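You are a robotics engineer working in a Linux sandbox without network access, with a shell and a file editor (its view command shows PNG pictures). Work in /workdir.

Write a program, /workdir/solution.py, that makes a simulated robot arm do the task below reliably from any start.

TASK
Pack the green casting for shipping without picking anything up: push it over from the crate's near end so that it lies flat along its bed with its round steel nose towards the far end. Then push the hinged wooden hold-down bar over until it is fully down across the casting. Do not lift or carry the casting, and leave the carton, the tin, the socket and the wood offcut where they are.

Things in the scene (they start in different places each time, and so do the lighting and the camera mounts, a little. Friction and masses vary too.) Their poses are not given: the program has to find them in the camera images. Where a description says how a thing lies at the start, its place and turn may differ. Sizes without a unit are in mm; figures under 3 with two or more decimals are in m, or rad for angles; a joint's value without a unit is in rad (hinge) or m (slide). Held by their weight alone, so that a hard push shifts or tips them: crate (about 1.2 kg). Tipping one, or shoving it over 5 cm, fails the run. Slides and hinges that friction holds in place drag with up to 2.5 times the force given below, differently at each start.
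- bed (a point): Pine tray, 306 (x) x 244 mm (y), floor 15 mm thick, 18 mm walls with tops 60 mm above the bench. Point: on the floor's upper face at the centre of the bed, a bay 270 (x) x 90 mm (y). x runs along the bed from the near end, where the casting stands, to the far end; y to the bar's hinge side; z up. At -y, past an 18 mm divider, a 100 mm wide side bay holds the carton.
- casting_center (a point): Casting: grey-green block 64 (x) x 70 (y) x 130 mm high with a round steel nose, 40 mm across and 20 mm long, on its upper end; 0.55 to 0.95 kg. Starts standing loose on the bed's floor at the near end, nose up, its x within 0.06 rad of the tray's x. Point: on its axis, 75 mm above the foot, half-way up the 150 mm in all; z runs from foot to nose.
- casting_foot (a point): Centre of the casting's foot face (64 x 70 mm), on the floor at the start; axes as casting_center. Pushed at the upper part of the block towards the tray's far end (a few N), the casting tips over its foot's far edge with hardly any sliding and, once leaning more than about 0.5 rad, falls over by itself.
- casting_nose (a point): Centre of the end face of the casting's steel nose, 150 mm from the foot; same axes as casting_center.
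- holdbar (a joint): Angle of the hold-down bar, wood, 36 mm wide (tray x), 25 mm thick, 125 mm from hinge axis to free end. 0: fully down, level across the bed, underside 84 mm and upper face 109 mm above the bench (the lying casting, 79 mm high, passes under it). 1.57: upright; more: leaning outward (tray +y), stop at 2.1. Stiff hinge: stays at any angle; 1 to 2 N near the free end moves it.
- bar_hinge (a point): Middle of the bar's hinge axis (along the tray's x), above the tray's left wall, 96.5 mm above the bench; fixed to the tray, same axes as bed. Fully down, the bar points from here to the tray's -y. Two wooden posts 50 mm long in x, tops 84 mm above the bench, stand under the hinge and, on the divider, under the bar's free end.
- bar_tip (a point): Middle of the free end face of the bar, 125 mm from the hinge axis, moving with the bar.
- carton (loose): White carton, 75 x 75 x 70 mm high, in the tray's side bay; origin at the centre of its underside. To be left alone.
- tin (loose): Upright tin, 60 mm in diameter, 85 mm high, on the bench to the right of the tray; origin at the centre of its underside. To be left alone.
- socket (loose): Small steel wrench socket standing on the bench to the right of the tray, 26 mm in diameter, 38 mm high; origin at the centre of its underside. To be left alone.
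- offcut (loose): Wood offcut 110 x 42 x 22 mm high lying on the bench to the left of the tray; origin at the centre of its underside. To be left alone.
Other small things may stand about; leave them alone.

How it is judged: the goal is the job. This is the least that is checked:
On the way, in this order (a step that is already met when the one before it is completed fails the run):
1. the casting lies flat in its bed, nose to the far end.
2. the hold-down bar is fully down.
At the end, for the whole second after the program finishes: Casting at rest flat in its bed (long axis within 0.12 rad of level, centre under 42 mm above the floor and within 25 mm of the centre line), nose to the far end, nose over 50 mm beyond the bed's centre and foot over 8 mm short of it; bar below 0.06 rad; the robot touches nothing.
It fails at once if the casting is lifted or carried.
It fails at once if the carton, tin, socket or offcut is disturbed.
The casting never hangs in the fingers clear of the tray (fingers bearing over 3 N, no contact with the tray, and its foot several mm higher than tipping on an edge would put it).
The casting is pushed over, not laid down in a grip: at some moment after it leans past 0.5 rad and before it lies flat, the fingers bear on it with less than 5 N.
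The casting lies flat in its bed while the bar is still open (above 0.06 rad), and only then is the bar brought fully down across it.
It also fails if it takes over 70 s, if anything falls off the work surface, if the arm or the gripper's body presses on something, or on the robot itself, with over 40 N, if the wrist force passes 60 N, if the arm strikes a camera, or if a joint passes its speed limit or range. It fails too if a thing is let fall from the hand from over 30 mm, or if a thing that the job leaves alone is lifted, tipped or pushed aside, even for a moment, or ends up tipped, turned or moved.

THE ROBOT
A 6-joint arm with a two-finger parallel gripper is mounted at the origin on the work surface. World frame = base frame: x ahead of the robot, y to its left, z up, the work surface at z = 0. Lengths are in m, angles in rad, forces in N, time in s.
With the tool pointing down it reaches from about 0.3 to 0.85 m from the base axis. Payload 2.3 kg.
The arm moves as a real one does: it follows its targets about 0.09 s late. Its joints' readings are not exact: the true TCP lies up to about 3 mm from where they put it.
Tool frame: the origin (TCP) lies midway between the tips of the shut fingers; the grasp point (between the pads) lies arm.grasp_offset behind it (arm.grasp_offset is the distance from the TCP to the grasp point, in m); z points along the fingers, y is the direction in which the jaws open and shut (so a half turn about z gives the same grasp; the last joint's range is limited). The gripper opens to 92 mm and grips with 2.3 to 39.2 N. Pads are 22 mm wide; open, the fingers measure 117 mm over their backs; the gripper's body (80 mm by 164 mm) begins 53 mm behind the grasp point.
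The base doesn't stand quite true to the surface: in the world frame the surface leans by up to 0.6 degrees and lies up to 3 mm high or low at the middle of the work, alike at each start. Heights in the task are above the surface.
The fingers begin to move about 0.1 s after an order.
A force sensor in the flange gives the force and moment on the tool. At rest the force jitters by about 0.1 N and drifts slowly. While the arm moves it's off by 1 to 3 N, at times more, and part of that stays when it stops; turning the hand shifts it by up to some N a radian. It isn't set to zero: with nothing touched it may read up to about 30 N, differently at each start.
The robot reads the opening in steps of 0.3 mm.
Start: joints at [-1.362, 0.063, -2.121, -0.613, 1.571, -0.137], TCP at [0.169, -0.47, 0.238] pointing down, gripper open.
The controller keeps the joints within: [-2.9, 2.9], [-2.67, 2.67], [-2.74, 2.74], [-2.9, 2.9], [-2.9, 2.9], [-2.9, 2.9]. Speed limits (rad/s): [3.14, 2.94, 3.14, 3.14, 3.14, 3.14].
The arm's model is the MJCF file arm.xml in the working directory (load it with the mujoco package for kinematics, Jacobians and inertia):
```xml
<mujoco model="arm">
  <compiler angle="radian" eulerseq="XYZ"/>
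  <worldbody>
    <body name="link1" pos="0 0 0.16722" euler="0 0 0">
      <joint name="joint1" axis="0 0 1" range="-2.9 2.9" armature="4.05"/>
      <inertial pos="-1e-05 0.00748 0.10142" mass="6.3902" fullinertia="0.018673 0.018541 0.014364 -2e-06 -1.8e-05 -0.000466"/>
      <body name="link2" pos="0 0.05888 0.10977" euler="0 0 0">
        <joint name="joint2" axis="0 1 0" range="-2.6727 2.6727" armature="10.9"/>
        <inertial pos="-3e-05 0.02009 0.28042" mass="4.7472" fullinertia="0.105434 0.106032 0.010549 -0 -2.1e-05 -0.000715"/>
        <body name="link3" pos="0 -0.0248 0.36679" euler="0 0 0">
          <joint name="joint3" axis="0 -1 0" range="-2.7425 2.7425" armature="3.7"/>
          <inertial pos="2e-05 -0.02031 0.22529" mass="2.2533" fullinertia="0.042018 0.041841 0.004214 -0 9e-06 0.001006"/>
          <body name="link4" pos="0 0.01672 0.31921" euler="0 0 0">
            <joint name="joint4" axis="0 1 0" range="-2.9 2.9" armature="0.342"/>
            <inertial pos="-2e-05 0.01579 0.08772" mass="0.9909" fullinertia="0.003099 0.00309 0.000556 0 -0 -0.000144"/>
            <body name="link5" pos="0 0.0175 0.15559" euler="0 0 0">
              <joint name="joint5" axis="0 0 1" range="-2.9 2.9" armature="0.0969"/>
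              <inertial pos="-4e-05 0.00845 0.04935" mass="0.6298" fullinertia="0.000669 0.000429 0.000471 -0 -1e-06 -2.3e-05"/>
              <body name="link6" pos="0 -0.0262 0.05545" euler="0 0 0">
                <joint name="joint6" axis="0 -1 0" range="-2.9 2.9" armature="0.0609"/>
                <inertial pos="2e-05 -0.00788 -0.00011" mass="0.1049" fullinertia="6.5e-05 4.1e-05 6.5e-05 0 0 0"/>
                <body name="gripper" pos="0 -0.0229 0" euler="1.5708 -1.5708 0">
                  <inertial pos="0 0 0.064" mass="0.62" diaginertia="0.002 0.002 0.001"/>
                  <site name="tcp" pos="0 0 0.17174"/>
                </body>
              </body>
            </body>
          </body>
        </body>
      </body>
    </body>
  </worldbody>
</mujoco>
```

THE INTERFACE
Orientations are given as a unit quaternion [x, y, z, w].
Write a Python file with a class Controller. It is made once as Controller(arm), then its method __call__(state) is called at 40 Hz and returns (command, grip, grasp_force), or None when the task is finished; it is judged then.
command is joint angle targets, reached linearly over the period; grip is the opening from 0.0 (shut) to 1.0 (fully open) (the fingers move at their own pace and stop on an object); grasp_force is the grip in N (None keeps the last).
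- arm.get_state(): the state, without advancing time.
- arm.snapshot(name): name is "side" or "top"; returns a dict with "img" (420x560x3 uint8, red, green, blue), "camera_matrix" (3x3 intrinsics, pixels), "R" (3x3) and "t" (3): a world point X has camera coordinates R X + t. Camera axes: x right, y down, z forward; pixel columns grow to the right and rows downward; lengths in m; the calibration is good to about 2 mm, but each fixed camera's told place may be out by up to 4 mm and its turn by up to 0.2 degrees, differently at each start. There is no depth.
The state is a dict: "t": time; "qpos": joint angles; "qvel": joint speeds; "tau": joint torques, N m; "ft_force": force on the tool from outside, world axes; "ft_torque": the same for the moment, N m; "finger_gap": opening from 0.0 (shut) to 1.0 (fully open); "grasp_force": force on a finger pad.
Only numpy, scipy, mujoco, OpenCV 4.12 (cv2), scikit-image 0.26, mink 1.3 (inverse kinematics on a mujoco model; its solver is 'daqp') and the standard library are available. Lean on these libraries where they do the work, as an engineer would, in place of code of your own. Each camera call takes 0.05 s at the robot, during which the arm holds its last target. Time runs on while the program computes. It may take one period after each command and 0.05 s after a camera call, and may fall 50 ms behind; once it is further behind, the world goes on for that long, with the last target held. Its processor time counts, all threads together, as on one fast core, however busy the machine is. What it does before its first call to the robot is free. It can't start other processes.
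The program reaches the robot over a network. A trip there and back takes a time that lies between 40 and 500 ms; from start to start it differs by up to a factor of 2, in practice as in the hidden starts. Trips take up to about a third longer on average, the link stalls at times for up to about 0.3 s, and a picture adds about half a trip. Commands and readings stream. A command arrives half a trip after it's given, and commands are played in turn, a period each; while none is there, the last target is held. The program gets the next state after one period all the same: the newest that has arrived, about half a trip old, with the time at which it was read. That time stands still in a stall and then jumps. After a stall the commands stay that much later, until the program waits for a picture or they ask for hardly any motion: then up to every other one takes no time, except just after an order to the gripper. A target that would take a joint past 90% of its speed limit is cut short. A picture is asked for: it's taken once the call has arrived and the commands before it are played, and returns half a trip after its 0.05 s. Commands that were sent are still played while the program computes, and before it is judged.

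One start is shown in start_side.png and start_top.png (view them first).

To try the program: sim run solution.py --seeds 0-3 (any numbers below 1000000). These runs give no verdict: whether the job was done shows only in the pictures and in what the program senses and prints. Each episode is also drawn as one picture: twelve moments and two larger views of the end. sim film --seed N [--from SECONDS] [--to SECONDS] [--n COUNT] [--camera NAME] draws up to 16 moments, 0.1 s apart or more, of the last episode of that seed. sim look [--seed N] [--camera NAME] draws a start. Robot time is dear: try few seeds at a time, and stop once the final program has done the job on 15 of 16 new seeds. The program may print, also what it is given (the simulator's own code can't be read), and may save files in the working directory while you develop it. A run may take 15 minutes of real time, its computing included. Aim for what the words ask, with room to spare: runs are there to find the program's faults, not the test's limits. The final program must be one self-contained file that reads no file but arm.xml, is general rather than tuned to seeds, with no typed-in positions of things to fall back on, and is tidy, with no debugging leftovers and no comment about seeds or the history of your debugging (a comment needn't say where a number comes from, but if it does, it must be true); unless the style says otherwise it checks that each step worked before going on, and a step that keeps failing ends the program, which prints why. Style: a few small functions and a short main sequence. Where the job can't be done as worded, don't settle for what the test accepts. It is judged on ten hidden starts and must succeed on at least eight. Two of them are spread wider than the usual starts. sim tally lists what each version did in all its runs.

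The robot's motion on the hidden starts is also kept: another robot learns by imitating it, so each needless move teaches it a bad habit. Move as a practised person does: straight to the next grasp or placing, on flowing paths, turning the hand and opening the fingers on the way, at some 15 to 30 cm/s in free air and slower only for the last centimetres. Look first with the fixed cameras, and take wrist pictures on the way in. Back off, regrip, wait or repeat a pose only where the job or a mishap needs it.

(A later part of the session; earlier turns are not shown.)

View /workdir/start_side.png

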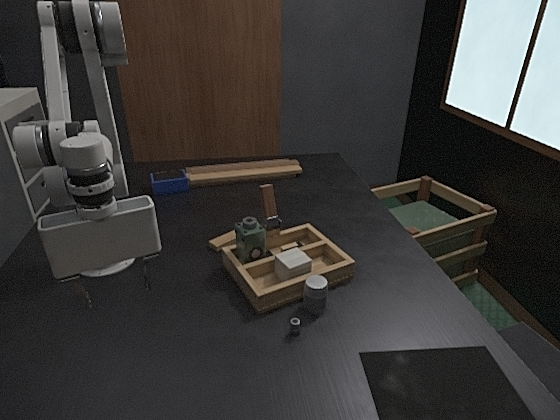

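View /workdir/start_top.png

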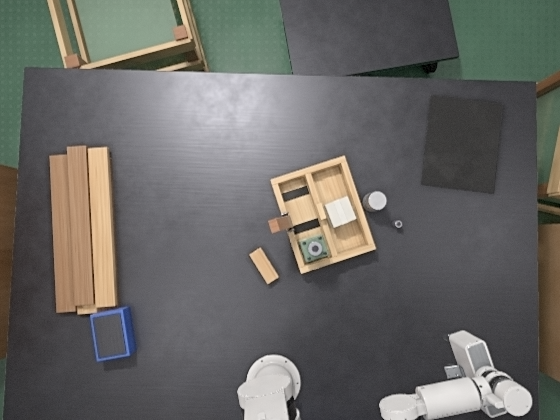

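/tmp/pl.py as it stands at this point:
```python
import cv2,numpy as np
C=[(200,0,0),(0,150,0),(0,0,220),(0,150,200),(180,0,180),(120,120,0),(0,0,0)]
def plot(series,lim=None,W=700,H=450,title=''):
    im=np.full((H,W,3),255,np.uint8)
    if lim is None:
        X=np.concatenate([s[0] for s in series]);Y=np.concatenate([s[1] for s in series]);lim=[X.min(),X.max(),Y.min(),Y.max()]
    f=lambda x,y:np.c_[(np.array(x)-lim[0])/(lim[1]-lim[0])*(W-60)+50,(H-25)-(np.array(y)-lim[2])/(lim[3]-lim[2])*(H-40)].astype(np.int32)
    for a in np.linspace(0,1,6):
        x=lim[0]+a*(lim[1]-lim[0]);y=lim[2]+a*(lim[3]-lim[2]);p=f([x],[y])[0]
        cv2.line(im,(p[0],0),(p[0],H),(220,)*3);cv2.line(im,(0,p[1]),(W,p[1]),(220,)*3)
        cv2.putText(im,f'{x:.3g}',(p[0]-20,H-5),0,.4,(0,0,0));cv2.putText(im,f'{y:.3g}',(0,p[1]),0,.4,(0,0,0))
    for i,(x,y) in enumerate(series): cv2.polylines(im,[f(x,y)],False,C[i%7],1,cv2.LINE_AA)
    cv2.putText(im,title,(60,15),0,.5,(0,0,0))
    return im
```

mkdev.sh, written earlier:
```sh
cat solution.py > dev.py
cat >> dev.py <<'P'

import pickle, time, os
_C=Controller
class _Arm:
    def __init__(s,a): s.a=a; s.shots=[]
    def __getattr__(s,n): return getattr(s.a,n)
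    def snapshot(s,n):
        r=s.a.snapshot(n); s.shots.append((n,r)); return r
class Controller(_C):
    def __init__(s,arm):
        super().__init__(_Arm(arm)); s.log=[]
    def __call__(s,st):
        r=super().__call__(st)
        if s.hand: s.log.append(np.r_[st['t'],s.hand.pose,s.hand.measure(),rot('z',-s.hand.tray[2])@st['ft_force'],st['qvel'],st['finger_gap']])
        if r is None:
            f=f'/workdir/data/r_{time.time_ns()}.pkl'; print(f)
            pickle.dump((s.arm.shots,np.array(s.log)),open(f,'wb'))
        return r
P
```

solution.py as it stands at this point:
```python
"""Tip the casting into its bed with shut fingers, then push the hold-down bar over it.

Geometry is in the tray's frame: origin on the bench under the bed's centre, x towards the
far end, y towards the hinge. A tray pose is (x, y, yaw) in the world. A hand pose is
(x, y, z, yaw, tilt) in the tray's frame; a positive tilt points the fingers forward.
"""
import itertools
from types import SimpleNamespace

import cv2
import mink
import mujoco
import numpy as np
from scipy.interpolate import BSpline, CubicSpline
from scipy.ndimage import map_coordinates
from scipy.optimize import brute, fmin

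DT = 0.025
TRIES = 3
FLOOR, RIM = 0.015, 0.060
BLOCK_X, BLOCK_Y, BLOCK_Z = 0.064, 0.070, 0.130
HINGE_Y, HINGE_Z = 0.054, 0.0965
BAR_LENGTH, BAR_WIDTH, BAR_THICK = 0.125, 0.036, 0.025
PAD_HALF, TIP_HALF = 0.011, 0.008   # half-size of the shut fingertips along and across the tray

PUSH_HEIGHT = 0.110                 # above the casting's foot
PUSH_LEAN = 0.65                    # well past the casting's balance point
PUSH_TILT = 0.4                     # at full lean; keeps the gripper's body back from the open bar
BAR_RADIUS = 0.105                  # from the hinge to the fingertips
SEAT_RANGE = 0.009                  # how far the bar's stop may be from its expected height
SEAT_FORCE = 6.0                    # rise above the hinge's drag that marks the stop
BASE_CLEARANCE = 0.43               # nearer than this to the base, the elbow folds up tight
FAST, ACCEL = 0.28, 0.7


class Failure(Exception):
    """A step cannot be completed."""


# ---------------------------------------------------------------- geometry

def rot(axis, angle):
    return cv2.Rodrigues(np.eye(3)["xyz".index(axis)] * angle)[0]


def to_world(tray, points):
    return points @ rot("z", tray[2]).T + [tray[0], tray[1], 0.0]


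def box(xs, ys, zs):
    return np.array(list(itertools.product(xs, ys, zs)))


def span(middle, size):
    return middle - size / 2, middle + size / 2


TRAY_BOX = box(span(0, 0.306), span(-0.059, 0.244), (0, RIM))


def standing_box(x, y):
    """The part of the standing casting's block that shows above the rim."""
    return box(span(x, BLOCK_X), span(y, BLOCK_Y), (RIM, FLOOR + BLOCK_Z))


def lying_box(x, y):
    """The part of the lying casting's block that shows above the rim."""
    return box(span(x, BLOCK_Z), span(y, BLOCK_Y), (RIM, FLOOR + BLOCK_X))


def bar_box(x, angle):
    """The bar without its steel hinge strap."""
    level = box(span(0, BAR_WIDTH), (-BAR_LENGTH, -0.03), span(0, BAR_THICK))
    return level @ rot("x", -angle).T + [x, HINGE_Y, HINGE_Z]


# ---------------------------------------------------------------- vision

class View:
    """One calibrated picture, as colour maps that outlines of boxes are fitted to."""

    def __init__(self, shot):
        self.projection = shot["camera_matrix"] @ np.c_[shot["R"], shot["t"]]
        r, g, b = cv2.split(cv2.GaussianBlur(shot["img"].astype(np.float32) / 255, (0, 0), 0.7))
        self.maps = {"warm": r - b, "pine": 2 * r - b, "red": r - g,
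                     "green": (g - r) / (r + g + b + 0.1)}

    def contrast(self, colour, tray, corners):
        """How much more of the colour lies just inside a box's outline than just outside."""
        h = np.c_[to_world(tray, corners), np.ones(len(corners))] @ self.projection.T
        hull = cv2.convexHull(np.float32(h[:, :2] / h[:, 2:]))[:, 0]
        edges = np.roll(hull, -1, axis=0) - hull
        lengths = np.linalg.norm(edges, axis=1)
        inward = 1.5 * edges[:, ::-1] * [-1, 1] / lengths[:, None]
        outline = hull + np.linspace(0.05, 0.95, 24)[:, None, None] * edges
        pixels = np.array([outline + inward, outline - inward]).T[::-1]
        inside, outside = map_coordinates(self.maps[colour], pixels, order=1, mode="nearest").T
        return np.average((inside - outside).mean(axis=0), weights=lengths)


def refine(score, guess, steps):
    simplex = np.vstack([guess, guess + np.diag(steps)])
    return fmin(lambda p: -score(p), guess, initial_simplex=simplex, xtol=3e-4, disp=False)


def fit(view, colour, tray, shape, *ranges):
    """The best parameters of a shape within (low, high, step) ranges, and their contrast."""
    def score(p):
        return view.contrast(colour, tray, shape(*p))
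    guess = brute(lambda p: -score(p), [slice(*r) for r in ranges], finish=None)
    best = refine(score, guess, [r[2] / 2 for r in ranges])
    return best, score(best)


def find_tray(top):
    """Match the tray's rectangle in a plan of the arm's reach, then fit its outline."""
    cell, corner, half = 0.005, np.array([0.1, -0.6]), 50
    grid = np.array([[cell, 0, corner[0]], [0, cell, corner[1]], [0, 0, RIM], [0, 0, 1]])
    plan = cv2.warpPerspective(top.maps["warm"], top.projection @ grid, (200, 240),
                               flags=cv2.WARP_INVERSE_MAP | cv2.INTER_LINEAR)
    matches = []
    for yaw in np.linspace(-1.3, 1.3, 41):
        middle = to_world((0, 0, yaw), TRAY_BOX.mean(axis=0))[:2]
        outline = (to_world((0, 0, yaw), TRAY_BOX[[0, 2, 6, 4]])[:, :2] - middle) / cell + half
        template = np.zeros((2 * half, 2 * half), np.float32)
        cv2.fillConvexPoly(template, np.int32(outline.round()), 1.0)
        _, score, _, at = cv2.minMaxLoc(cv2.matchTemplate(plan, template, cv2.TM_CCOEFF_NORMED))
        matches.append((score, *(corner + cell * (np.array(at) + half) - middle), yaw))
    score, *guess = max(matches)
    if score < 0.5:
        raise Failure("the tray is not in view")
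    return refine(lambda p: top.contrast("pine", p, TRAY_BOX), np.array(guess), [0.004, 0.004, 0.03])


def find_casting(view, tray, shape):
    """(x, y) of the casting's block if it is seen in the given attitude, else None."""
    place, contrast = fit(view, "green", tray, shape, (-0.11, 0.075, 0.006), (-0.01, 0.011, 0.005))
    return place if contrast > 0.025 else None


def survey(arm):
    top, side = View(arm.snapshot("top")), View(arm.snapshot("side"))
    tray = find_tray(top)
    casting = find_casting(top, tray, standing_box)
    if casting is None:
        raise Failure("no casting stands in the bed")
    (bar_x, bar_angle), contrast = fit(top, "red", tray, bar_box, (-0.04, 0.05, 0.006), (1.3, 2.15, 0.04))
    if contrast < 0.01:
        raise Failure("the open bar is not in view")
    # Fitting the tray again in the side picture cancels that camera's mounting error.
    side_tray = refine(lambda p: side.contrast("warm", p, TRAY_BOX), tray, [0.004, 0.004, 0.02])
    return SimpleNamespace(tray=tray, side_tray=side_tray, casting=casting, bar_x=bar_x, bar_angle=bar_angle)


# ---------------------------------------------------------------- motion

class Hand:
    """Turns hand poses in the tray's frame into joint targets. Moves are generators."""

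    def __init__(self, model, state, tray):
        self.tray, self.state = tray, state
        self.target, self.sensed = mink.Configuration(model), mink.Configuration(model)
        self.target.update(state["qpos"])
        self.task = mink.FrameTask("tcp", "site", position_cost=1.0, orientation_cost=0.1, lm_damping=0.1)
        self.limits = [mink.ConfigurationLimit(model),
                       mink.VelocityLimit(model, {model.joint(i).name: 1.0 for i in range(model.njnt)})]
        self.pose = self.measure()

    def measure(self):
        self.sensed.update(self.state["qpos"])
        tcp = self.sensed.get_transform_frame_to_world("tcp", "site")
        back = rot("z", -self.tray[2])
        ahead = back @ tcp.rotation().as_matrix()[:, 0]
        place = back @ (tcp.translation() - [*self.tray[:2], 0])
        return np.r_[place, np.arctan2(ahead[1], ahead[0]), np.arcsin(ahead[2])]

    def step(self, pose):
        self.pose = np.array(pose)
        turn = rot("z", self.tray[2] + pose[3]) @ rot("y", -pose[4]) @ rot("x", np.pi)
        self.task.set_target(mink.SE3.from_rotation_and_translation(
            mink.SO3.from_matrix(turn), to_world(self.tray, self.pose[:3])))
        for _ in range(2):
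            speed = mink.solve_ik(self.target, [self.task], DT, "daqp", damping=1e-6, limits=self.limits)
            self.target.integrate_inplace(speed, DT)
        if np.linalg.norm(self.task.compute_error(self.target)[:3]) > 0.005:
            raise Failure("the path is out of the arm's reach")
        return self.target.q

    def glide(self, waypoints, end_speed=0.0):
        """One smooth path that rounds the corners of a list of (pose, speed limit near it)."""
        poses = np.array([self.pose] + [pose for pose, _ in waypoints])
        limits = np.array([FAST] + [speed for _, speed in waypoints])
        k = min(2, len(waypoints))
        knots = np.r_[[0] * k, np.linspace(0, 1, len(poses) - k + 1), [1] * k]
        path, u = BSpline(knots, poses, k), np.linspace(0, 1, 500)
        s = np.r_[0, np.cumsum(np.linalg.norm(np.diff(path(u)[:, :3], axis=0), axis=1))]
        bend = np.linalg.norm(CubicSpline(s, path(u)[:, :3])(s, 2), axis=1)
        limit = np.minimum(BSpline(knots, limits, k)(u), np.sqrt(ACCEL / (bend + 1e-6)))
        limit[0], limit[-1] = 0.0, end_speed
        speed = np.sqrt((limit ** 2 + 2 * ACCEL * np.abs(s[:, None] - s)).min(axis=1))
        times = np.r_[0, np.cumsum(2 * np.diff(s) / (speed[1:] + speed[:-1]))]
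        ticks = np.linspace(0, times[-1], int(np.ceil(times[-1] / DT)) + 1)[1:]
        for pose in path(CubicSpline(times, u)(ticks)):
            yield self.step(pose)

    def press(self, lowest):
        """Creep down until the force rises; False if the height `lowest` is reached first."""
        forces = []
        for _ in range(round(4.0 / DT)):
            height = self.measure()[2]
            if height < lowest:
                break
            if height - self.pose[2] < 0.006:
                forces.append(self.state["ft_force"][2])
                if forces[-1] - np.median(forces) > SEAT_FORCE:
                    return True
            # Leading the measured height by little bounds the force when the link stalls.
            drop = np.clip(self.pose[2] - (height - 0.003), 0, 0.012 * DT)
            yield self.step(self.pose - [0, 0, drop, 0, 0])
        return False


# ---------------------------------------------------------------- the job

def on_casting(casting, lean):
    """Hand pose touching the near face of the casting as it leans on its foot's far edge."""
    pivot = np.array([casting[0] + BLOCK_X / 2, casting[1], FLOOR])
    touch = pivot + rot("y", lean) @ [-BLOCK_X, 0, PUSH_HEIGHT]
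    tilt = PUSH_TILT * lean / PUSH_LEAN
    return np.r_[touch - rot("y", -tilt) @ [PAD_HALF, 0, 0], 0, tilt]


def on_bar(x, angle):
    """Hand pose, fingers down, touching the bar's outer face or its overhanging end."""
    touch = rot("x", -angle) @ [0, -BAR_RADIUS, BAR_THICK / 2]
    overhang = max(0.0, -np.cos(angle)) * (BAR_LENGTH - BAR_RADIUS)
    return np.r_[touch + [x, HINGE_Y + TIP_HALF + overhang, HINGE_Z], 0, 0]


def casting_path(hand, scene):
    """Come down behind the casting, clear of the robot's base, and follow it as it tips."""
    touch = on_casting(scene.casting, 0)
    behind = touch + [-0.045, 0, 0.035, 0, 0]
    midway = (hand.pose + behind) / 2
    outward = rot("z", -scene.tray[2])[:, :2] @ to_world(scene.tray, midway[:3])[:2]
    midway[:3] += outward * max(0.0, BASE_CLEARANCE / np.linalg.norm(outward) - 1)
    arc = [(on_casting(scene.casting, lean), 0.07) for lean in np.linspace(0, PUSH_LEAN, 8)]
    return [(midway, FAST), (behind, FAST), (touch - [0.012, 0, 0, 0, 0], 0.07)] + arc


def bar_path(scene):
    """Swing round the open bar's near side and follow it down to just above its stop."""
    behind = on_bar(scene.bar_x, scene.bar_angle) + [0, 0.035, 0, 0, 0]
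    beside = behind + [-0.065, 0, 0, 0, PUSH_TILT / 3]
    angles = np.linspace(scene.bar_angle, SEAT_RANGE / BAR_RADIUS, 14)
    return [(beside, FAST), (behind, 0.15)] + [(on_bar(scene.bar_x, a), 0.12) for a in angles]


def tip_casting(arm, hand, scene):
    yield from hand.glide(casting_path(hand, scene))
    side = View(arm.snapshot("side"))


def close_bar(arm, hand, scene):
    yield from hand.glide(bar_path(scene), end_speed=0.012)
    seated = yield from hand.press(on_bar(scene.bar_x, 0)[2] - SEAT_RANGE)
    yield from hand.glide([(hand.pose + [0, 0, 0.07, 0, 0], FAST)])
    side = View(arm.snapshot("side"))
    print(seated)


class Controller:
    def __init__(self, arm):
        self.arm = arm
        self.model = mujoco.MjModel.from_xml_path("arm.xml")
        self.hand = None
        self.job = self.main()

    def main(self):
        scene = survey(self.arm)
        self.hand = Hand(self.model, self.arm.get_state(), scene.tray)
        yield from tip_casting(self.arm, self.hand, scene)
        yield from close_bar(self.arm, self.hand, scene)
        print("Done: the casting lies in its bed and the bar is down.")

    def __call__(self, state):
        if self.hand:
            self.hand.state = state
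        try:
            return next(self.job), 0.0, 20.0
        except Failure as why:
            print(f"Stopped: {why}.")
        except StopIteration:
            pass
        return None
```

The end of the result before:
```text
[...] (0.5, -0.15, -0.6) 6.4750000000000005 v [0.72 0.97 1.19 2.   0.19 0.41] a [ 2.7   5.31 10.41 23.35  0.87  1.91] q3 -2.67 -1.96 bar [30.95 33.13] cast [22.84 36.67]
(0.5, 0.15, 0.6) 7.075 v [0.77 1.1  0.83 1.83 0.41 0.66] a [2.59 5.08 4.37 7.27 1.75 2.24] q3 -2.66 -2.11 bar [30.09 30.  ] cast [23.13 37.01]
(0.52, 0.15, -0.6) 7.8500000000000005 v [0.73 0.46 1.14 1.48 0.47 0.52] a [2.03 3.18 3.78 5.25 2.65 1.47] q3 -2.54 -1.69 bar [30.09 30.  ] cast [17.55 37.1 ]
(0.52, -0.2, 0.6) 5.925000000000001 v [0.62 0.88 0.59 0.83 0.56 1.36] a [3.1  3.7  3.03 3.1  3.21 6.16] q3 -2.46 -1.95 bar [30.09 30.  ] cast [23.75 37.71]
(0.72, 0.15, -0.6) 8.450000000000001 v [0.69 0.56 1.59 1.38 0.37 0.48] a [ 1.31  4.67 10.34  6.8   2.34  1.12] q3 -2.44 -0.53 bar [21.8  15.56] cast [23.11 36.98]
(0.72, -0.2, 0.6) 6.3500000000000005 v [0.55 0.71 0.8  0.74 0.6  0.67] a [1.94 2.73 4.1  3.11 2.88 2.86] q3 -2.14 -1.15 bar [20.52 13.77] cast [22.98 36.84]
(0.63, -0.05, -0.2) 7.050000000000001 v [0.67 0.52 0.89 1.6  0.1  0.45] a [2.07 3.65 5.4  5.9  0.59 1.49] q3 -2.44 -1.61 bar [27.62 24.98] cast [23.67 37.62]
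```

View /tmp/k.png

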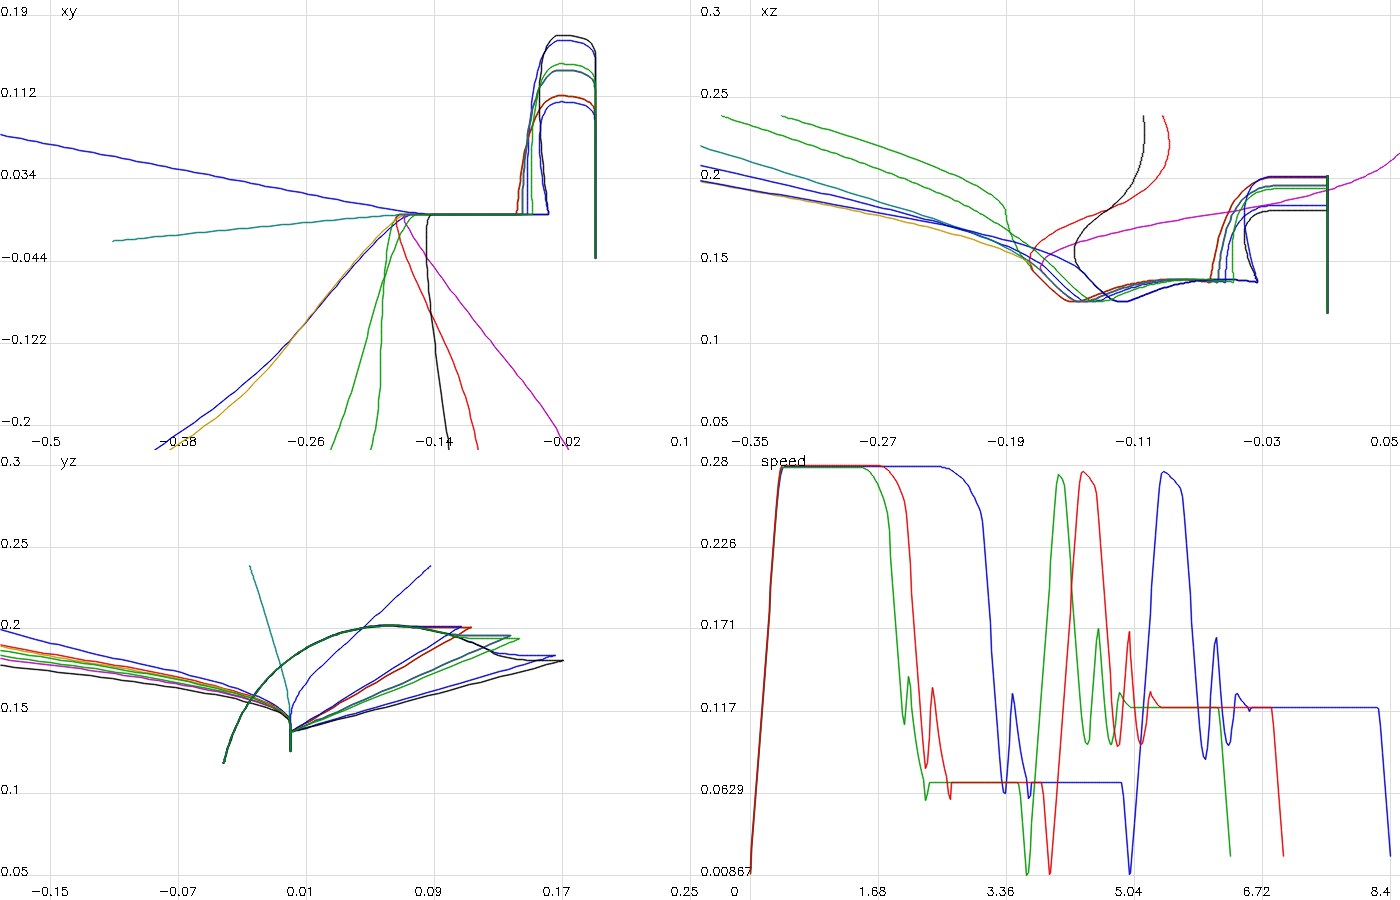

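```bash
cd /workdir; sed -i 's/(behind, FAST), (touch/(behind, 0.10), (touch/; s/(beside, FAST), (behind, 0.15)/(beside, 0.13), (behind, 0.10)/; s|tilt = PUSH_TILT \* lean / PUSH_LEAN|tilt = PUSH_TILT * (lean / PUSH_LEAN) ** 2|' solution.py; python /tmp/k.py | cut -c1-200; sh mkdev.sh; sim run dev.py --seeds 0-1
```

```text
(0.54, 0.01, 0.4) 8.0 v [0.59 0.71 0.55 1.26 0.37 0.52] a [ 2.09  7.51  3.27 12.78  3.79  2.03] q3 -2.58 -2.05 bar [28.71 29.19] cast [22.3  36.07]
(0.5, 0, 0) 7.525 v [0.56 1.27 0.71 2.   0.22 0.52] a [ 2.4  11.64  3.43 17.49  1.18  1.67] q3 -2.74 -2.12 bar [30.76 33.1 ] cast [22.06 35.81]
(0.5, -0.15, -0.6) 7.275 v [0.53 0.97 0.73 2.   0.15 0.38] a [ 2.28  9.59  3.55 15.22  1.48  1.34] q3 -2.67 -1.96 bar [30.76 33.1 ] cast [22.07 35.82]
(0.5, 0.15, 0.6) 8.15 v [0.62 0.96 0.58 1.42 0.37 0.54] a [ 1.96  8.89  3.17 14.28  3.44  1.81] q3 -2.66 -2.11 bar [30.03 29.99] cast [22.23 35.99]
(0.52, 0.15, -0.6) 9.025 v [0.65 0.48 0.84 1.3  0.5  0.43] a [1.93 5.07 3.19 8.98 5.03 1.23] q3 -2.54 -1.69 bar [30.03 29.99] cast [17.4  35.93]
(0.52, -0.2, 0.6) 6.7250000000000005 v [0.51 0.73 0.4  0.52 0.58 1.33] a [2.11 2.95 1.79 4.66 5.85 3.57] q3 -2.46 -1.95 bar [30.03 29.99] cast [23.18 37.06]
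(0.72, 0.15, -0.6) 9.675 v [0.65 0.48 1.21 1.08 0.44 0.45] a [1.32 4.11 9.   7.67 4.4  1.  ] q3 -2.44 -0.53 bar [21.86 15.55] cast [22.07 35.82]
(0.72, -0.2, 0.6) 7.2250000000000005 v [0.55 0.61 0.55 0.58 0.53 0.54] a [1.47 2.41 2.21 5.88 5.38 1.84] q3 -2.14 -1.15 bar [20.52 13.77] cast [22.14 35.89]
(0.63, -0.05, -0.2) 8.0 v [0.59 0.57 0.71 1.31 0.1  0.39] a [ 1.43  5.99  4.23 11.85  0.47  1.25] q3 -2.44 -1.61 bar [27.5  24.97] cast [22.26 36.03]
seed 0: ran (12.42 s, 0.06 s of it while the program computed)
  peaks (forces smoothed over 0.04 s; joint_speed as a share of its limit): {'wrist_N': 23.98, 'joint_speed': 0.41}
  printed:
    True
    Done: the casting lies in its bed and the bar is down.
    /workdir/data/r_1799217392347075334.pkl
seed 1: ran (11.97 s, 0.07 s of it while the program computed)
  peaks (forces smoothed over 0.04 s; joint_speed as a share of its limit): {'wrist_N': 34.44, 'joint_speed': 0.39}
  printed:
    True
    Done: the casting lies in its bed and the bar is down.
    /workdir/data/r_1799217391252203286.pkl
seed 0 drawn, picture: /workdir/pics/film_14_0.png
seed 1 drawn, picture: /workdir/pics/film_14_1.png
2 run
```

View /workdir/pics/film_14_0.png

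```bash
cd /workdir; cat > /tmp/l.py <<'E'
import sys,pickle,glob,numpy as np,cv2
from pl import plot
rows=[]
for f in sorted(glob.glob('data/r_*'))[-int(sys.argv[1]):]:
    sh,L=pickle.load(open(f,'rb'));t=L[:,0];F=L[:,11:14]-L[0,11:14]
    k=len(L)-80
    rows.append(np.hstack([plot([(t,F[:,i]) for i in range(3)],W=700,H=330,title='F xyz'),plot([(t[k:],L[k:,3]*1e3),(t[k:],L[k:,8]*1e3),(t[k:],100+F[k:,2])],[t[k],t[-1],95,135],W=700,H=330,title='z cmd, z meas, Fz+100')]))
cv2.imwrite('/tmp/l.png',np.vstack(rows))
E
python /tmp/l.py 2
```

View /tmp/l.png

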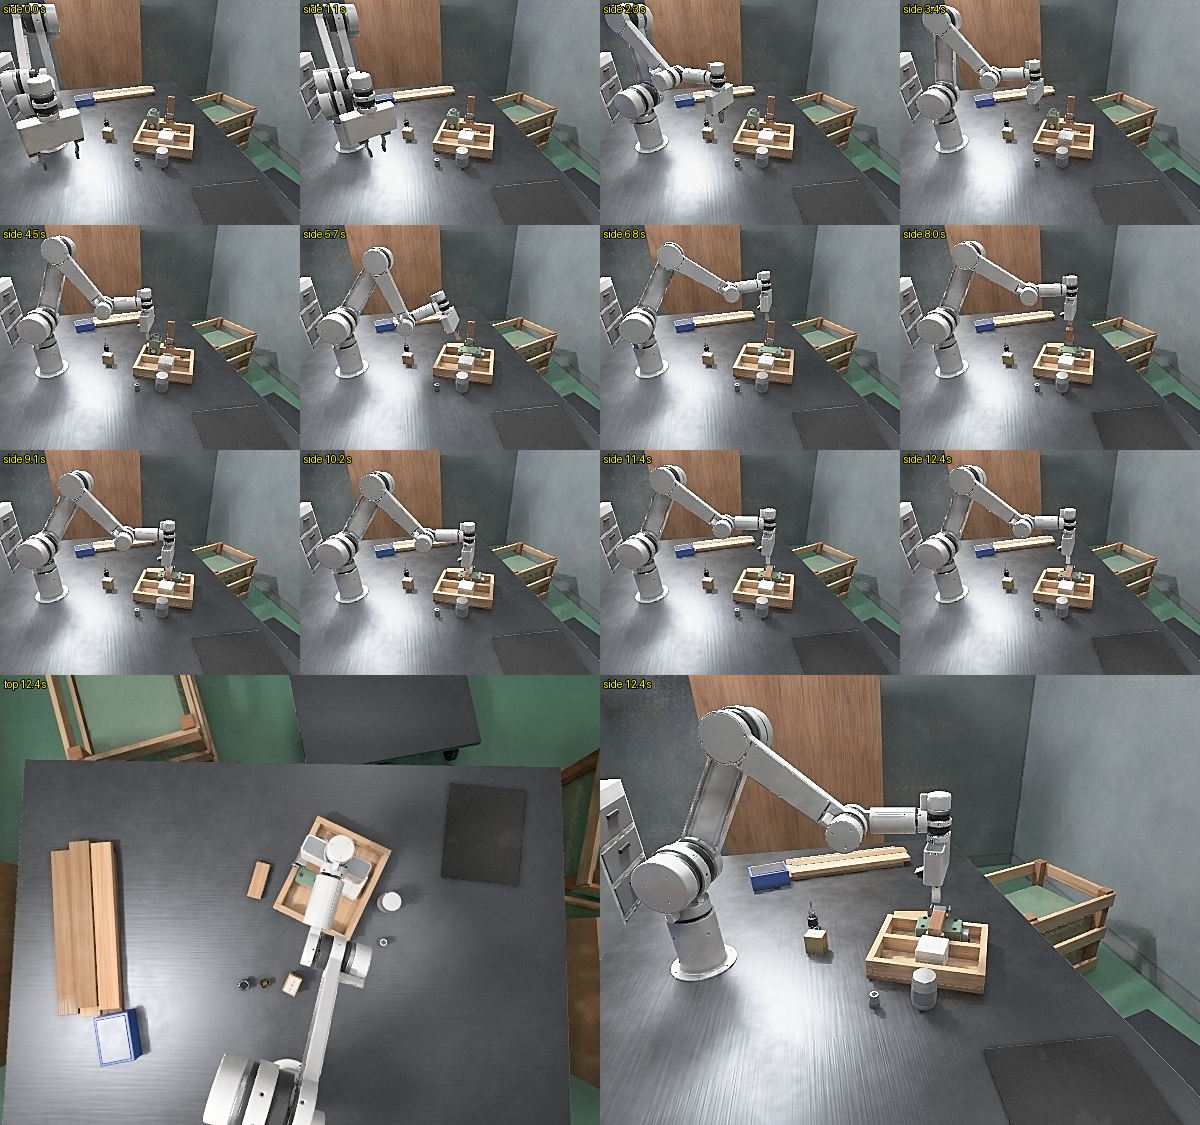

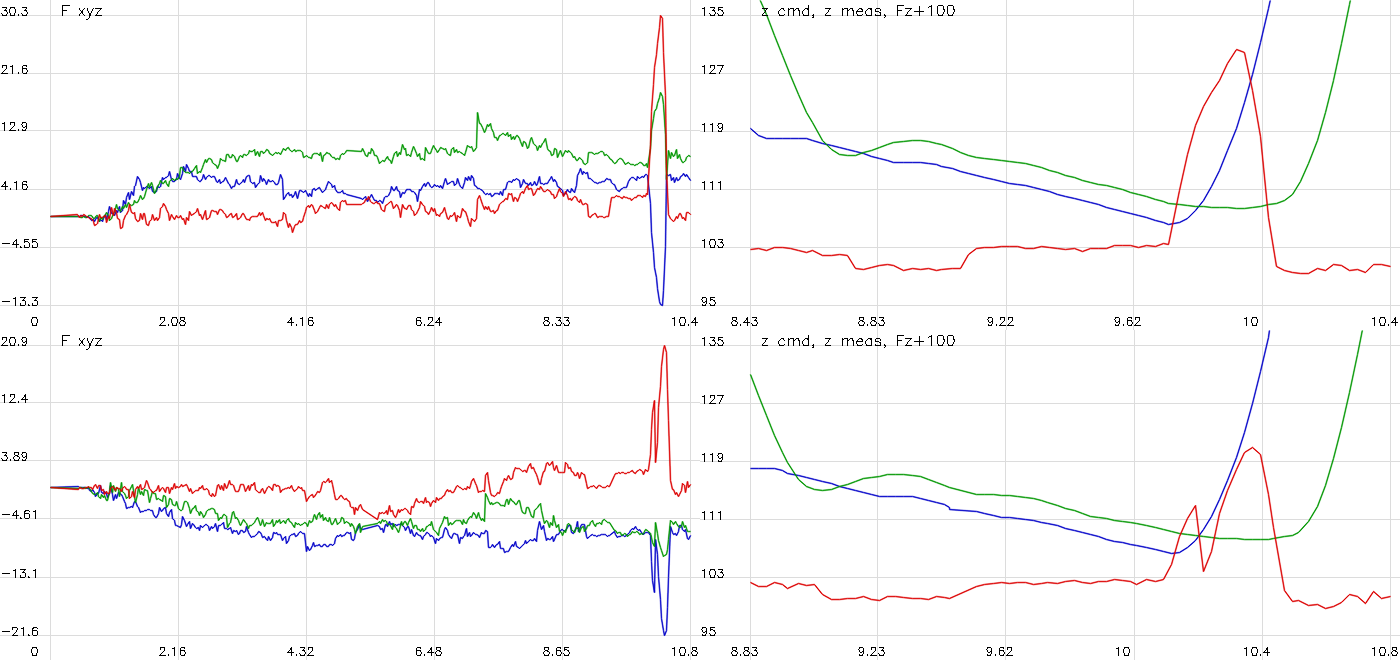

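```bash
cd /workdir; cat > /tmp/v.py <<'E'
import sys,time;sys.path.insert(0,'/workdir')
from solution import *
import pickle,glob
np.set_printoptions(precision=4,suppress=True,linewidth=200)
class A:
    def __init__(s,d):s.d=d
    def snapshot(s,n):return s.d[n]
T=[]
for f in sorted(glob.glob('data/r_*'))[-int(sys.argv[1]):]:
    sh,L=pickle.load(open(f,'rb'));sc=survey(A(dict(sh[:2])));print(sc.casting,sc.bar_x,sc.bar_angle)
    for n,s in sh[1:]:
        v=View(s);R=((-0.11, 0.075, 0.006), (-0.01, 0.011, 0.005))
        ly=fit(v,'green',sc.side_tray,lying_box,*R)
        b=fit(v,'red',sc.side_tray,lambda a:bar_box(sc.bar_x,a),(-.1,2.1,.04))
        print('  ',ly,fit(v,'green',sc.side_tray,standing_box,*R),b,refine(lambda p: v.contrast("warm", p, TRAY_BOX), sc.side_tray, [0.004, 0.004, 0.02])-sc.side_tray)
        k=5;im=cv2.resize(s['img'][...,::-1],None,fx=k,fy=k,interpolation=cv2.INTER_CUBIC)
        def pr(B):h=np.c_[to_world(sc.side_tray,B),np.ones(len(B))]@v.projection.T;return h[:,:2]/h[:,2:]
        for B in(lying_box(*ly[0]),bar_box(sc.bar_x,b[0][0])):
            cv2.polylines(im,[cv2.convexHull(np.int32(((pr(B)+.5)*k-.5)*16))],True,(255,255,0),1,cv2.LINE_AA,4)
        u,w=np.int32(pr(np.array([[0,0,.1]]))[0]*k);T.append(im[w-250:w+220,u-280:u+280])
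cv2.imwrite('/tmp/v.png',np.vstack([np.hstack(T[i:i+3]) for i in range(0,len(T),3)]))
E
python /tmp/v.py 2
```

View /tmp/v.png

```text
[-0.0908 -0.0005] 0.011063262939453127 1.9564480590820312
   (array([-0.0913, -0.0008]), np.float32(0.013368315)) (array([-0.0931, -0.0016]), np.float32(0.030400343)) (array([1.9798]), np.float32(0.051251788)) [0. 0. 0.]
   (array([0.0021, 0.0015]), np.float32(0.032898676)) (array([-0.0441, -0.0021]), np.float32(0.014955982)) (array([1.6258]), np.float32(0.026763782)) [ 0.001   0.0025 -0.0151]
   (array([-0.0603, -0.0031]), np.float32(0.024539562)) (array([-0.051 , -0.0023]), np.float32(0.013722929)) (array([-0.0378]), np.float32(0.07932058)) [ 0.0002  0.0032 -0.0125]
[-0.0834  0.002 ] 0.010980653226375585 1.85641540825367
   (array([-0.1102,  0.0009]), np.float32(0.010605887)) (array([-0.0795,  0.0008]), np.float32(0.021150865)) (array([1.6653]), np.float32(0.06332154)) [0. 0. 0.]
   (array([-0.0183,  0.0109]), np.float32(0.018798081)) (array([-0.0482, -0.002 ]), np.float32(0.009462416)) (array([1.6606]), np.float32(0.06245242)) [ 0.0012  0.0004 -0.0065]
   (array([ 0.0141, -0.0103]), np.float32(0.017312435)) (array([ 0.0676, -0.0017]), np.float32(0.024102595)) (array([0.0089]), np.float32(0.09216355)) [ 0.0017  0.0011 -0.0092]
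```

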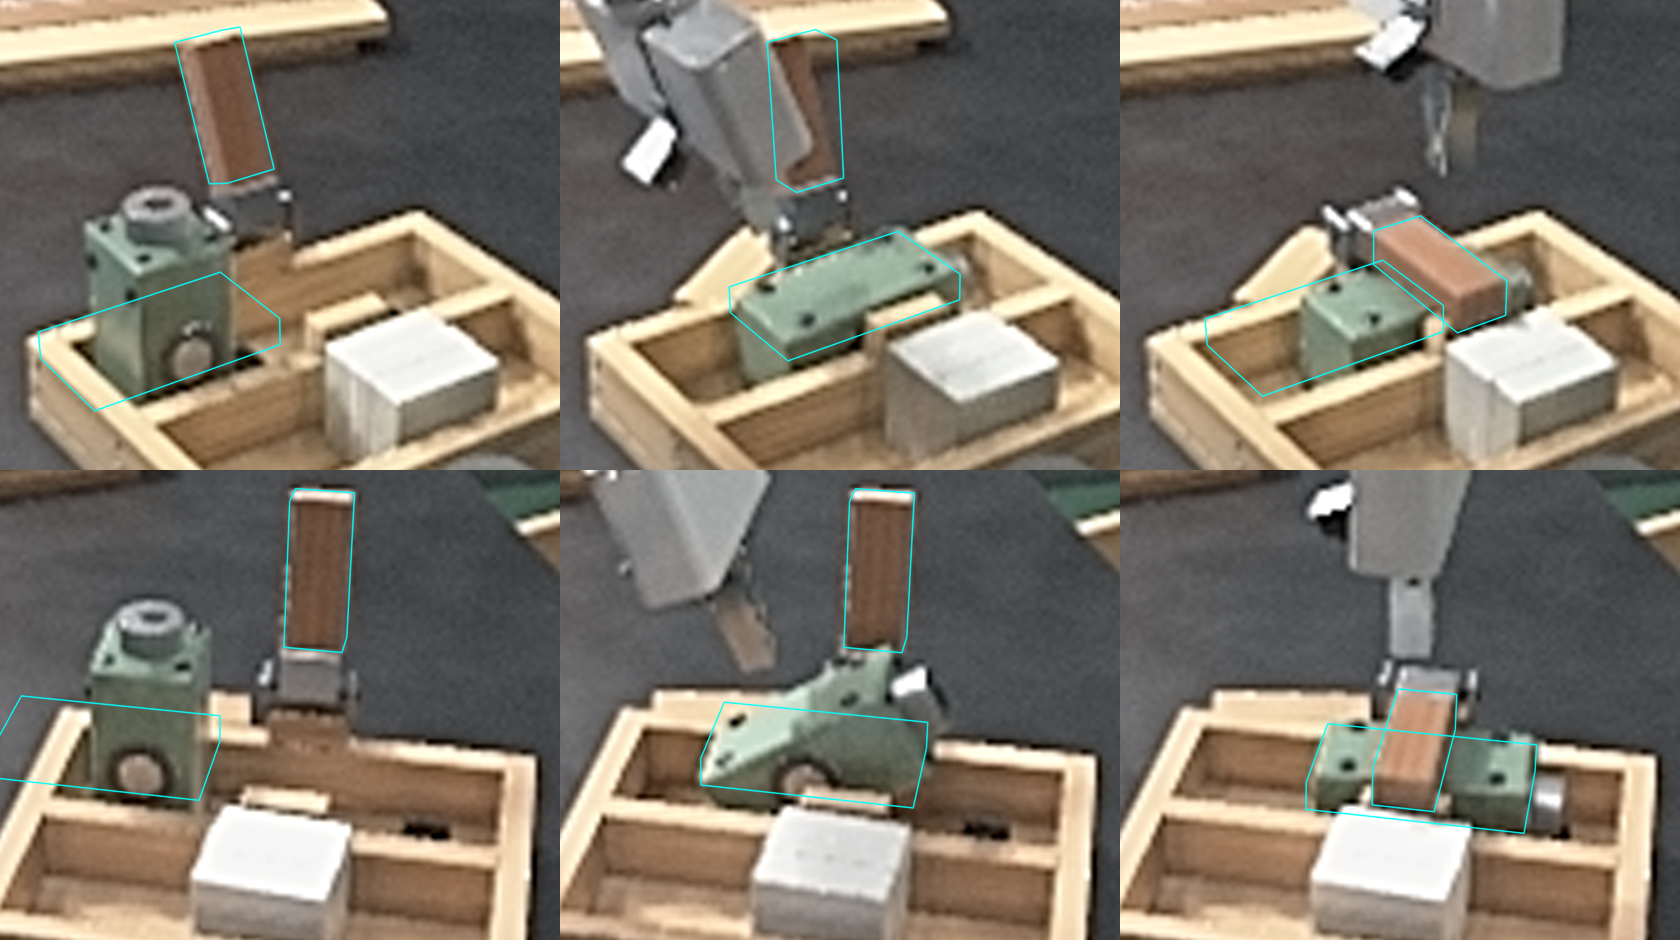

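```bash
cd /workdir; python - <<'E'
s=open('solution.py').read()
s=s.replace('"red": r - g,','"red": (r - g) - 0.5 * (g - b),')
a=s.index("def find_casting");b=s.index("# ---------------------------------------------------------------- motion")
s=s[:a]+'''def find_standing(view, tray):
    """(x, y) and contrast of the casting, standing where it has room to fall into its bed."""
    return fit(view, "green", tray, standing_box, (-0.11, -0.045, 0.006), (-0.01, 0.011, 0.005))


def casting_is_down(view, tray):
    (x, y), contrast = fit(view, "green", tray, lying_box, (-0.05, 0.07, 0.008), (-0.01, 0.011, 0.005))
    return contrast > max(MIN_CONTRAST, find_standing(view, tray)[1]) and -0.035 < x < 0.057


def find_bar(view, tray, least_angle):
    """The bar's place along the tray and its angle."""
    found, contrast = fit(view, "red", tray, bar_box, (-0.04, 0.05, 0.008), (least_angle, 2.15, 0.06))
    if contrast < MIN_CONTRAST:
        raise Failure("the bar is not in view")
    return found


def survey(arm):
    top, side = View(arm.snapshot("top")), View(arm.snapshot("side"))
    tray = find_tray(top)
    casting, contrast = find_standing(top, tray)
    if contrast < MIN_CONTRAST:
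        raise Failure("no casting stands in the bed")
    bar_x, bar_angle = find_bar(top, tray, 1.3)
    # Fitting the tray again in the side picture cancels that camera's mounting error.
    side_tray = refine(lambda p: side.contrast("warm", p, TRAY_BOX), tray, [0.004, 0.004, 0.02])
    return SimpleNamespace(tray=tray, side_tray=side_tray, casting=casting, bar_x=bar_x, bar_angle=bar_angle)


'''+s[b:]
s=s.replace("TRIES = 3\n","TRIES = 3\nMIN_CONTRAST = 0.01                 # a fitted outline fainter than this is not the thing sought\n")
s=s.replace("SEAT_RANGE = 0.009 ","SEAT_RANGE = 0.007 ").replace("SEAT_FORCE = 6.0 ","SEAT_FORCE = 7.0 ")
s=s.replace("FAST, ACCEL = 0.28, 0.7","JAM_FORCE = 30.0                    # rise during a move that ends the program\nFAST, CREEP, ACCEL = 0.29, 0.006, 0.7")
s=s.replace('''        for pose in path(CubicSpline(times, u)(ticks)):
''','''        unloaded = self.state["ft_force"]
        for pose in path(CubicSpline(times, u)(ticks)):
            if np.linalg.norm(self.state["ft_force"] - unloaded) > JAM_FORCE:
                raise Failure("the hand has run into something")
''')
a=s.index("    def press");b=s.index("# ---------------------------------------------------------------- the job")
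s=s[:a]+'''    def hold(self, seconds):
        for _ in range(round(seconds / DT)):
            yield self.target.q

    def press(self, lowest):
        """Creep down until the force rises; False if the height `lowest` is reached first."""
        forces = []
        for _ in range(round(5.0 / DT)):
            height = self.measure()[2]
            forces.append(self.state["ft_force"][2])
            if forces[-1] - np.median(forces) > SEAT_FORCE:
                return True
            if height < lowest:
                break
            # Never leading the measured height by much bounds the force when the link stalls.
            drop = np.clip(self.pose[2] - (height - 0.0025), 0, CREEP * DT)
            yield self.step(self.pose - [0, 0, drop, 0, 0])
        return False


'''+s[b:]
a=s.index("def casting_path");b=s.index("class Controller")
s=s[:a]+'''def way_to_casting(hand, scene):
    """Come down behind the casting, keeping clear of the robot's base."""
    behind = on_casting(scene.casting, 0) + [-0.045, 0, 0.035, 0, 0]
    midway = (hand.pose + behind) / 2
    outward = rot("z", -scene.tray[2])[:, :2] @ to_world(scene.tray, midway[:3])[:2]
    midway[:3] += outward * max(0.0, BASE_CLEARANCE / np.linalg.norm(outward) - 1)
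    return [(midway, FAST), (behind, 0.14)]


def tip_casting(arm, hand, scene):
    approach = way_to_casting(hand, scene)
    for _ in range(TRIES):
        arc = [(on_casting(scene.casting, lean), 0.07) for lean in np.linspace(0, PUSH_LEAN, 8)]
        touch = on_casting(scene.casting, 0)
        yield from hand.glide(approach + [(touch - [0.012, 0, 0, 0, 0], 0.07)] + arc)
        yield from hand.hold(0.25)
        if casting_is_down(View(arm.snapshot("side")), scene.side_tray):
            return
        yield from hand.glide(arc[-2::-1] + [(touch - [0.025, 0, 0, 0, 0], 0.07)])
        side = View(arm.snapshot("side"))
        if casting_is_down(side, scene.side_tray):
            return
        scene.casting, contrast = find_standing(side, scene.side_tray)
        if contrast < MIN_CONTRAST:
            raise Failure("the casting neither lies in its bed nor stands where it can be tipped")
        approach = []
    raise Failure("the casting does not fall over")


def close_bar(arm, hand, scene):
    x, angle = scene.bar_x, scene.bar_angle
    behind = on_bar(x, angle) + [0, 0.035, 0, 0, 0]
    approach = [(behind + [-0.065, 0, 0, 0, PUSH_TILT / 3], 0.16), (behind, 0.10)]
    for _ in range(TRIES):
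        # The hand slows over the last of the arc so that it does not overshoot onto the stop.
        arc = [(on_bar(x, a), min(0.13, 0.3 * a)) for a in np.linspace(angle, SEAT_RANGE / BAR_RADIUS, 16)]
        yield from hand.glide(approach + arc, end_speed=CREEP)
        seated = yield from hand.press(on_bar(x, 0)[2] - SEAT_RANGE)
        yield from hand.glide([(hand.pose + [0, 0, 0.06, 0, 0], FAST)])
        x, angle = find_bar(View(arm.snapshot("side")), scene.side_tray, -0.06)
        if seated and angle < 0.12:
            return
        angle += 0.3
        height = max(hand.pose[2], bar_box(x, angle)[:, 2].max() + 0.04)
        approach = [(np.r_[pose[:2], height, 0, 0], 0.15) for pose in (hand.pose, on_bar(x, angle))]
    raise Failure("the bar does not go fully down")


'''+s[b:]
s=s.replace("np.r_[pose[:2], height, 0, 0], 0.15) for pose in (hand.pose, on_bar(x, angle))]","np.r_[pose[:2], height, 0, 0], 0.15)\n                    for pose in (hand.pose + [0, 0.005, 0, 0, 0], on_bar(x, angle))]") if 0 else s
open('solution.py','w').write(s)
E
cat > /tmp/t2.py <<'E'
import sys,time;sys.path.insert(0,'/workdir')
from solution import *
import pickle,glob
np.set_printoptions(precision=4,suppress=True,linewidth=200)
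class A:
    def __init__(s,d):s.d=d
    def snapshot(s,n):return s.d[n]
for f in sorted(glob.glob('data/s_*')):
    d=pickle.load(open(f,'rb'));t=time.process_time();sc=survey(A(d));dt=time.process_time()-t
    top,side=View(d['top']),View(d['side'])
    print(sc.tray,sc.casting,round(sc.bar_x,4),round(sc.bar_angle,3),round(top.contrast('red',sc.tray,bar_box(sc.bar_x,sc.bar_angle)),3),round(dt,2),casting_is_down(side,sc.side_tray),find_bar(side,sc.side_tray,-.06))
for f in sorted(glob.glob('data/r_*')):
    sh,L=pickle.load(open(f,'rb'));sc=survey(A(dict(sh[:2])));print(casting_is_down(View(sh[2][1]),sc.side_tray),find_bar(View(sh[-1][1]),sc.side_tray,-.06))
E
python /tmp/t2.py
```

```text
[0.5406 0.0128 0.4048] [-0.0908 -0.0005] 0.0111 1.965 0.047 0.29 False [0.0001 1.7013]
[ 0.6493 -0.0729 -0.4373] [-0.0834  0.002 ] 0.0108 1.855 0.045 0.27 False [0.01   1.6747]
[ 0.6264 -0.1343 -0.3686] [-0.085   0.0031] 0.0113 1.743 0.038 0.26 False [0.0115 1.4952]
[ 0.6316 -0.1689  0.0747] [-0.0951  0.0016] 0.0124 1.974 0.028 0.26 False [0.0038 1.604 ]
[ 0.6296  0.0364 -0.3796] [-0.0876 -0.0014] 0.0114 1.791 0.053 0.26 False [0.0067 2.2664]
[ 0.666  -0.0582 -0.1956] [-0.096  -0.0006] 0.011 1.867 0.031 0.26 False [0.0082 1.7619]
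[ 0.6866 -0.1184 -0.1102] [-0.0762  0.0022] 0.01 1.905 0.034 0.27 False [0.0072 1.5901]
[ 0.602   0.0164 -0.2451] [-0.0928  0.0034] 0.0112 1.629 0.03 0.26 False [0.0167 1.5679]
[0.5563 0.1226 0.2569] [-0.0829 -0.0019] 0.0107 1.598 0.036 0.25 False [0.0081 1.5436]
[0.6373 0.0617 0.2481] [-0.0822  0.0019] 0.0108 1.953 0.04 0.25 False [-0.0019  1.6258]
[ 0.6487 -0.096  -0.3135] [-0.09   -0.0017] 0.0114 1.808 0.044 0.21 False [0.0099 1.7834]
[ 0.6365  0.0885 -0.4249] [-0.0936  0.0004] 0.0109 1.73 0.037 0.23 False [0.0109 1.6916]
True [ 0.0089 -0.0153]
True [0.0101 0.0037]
```

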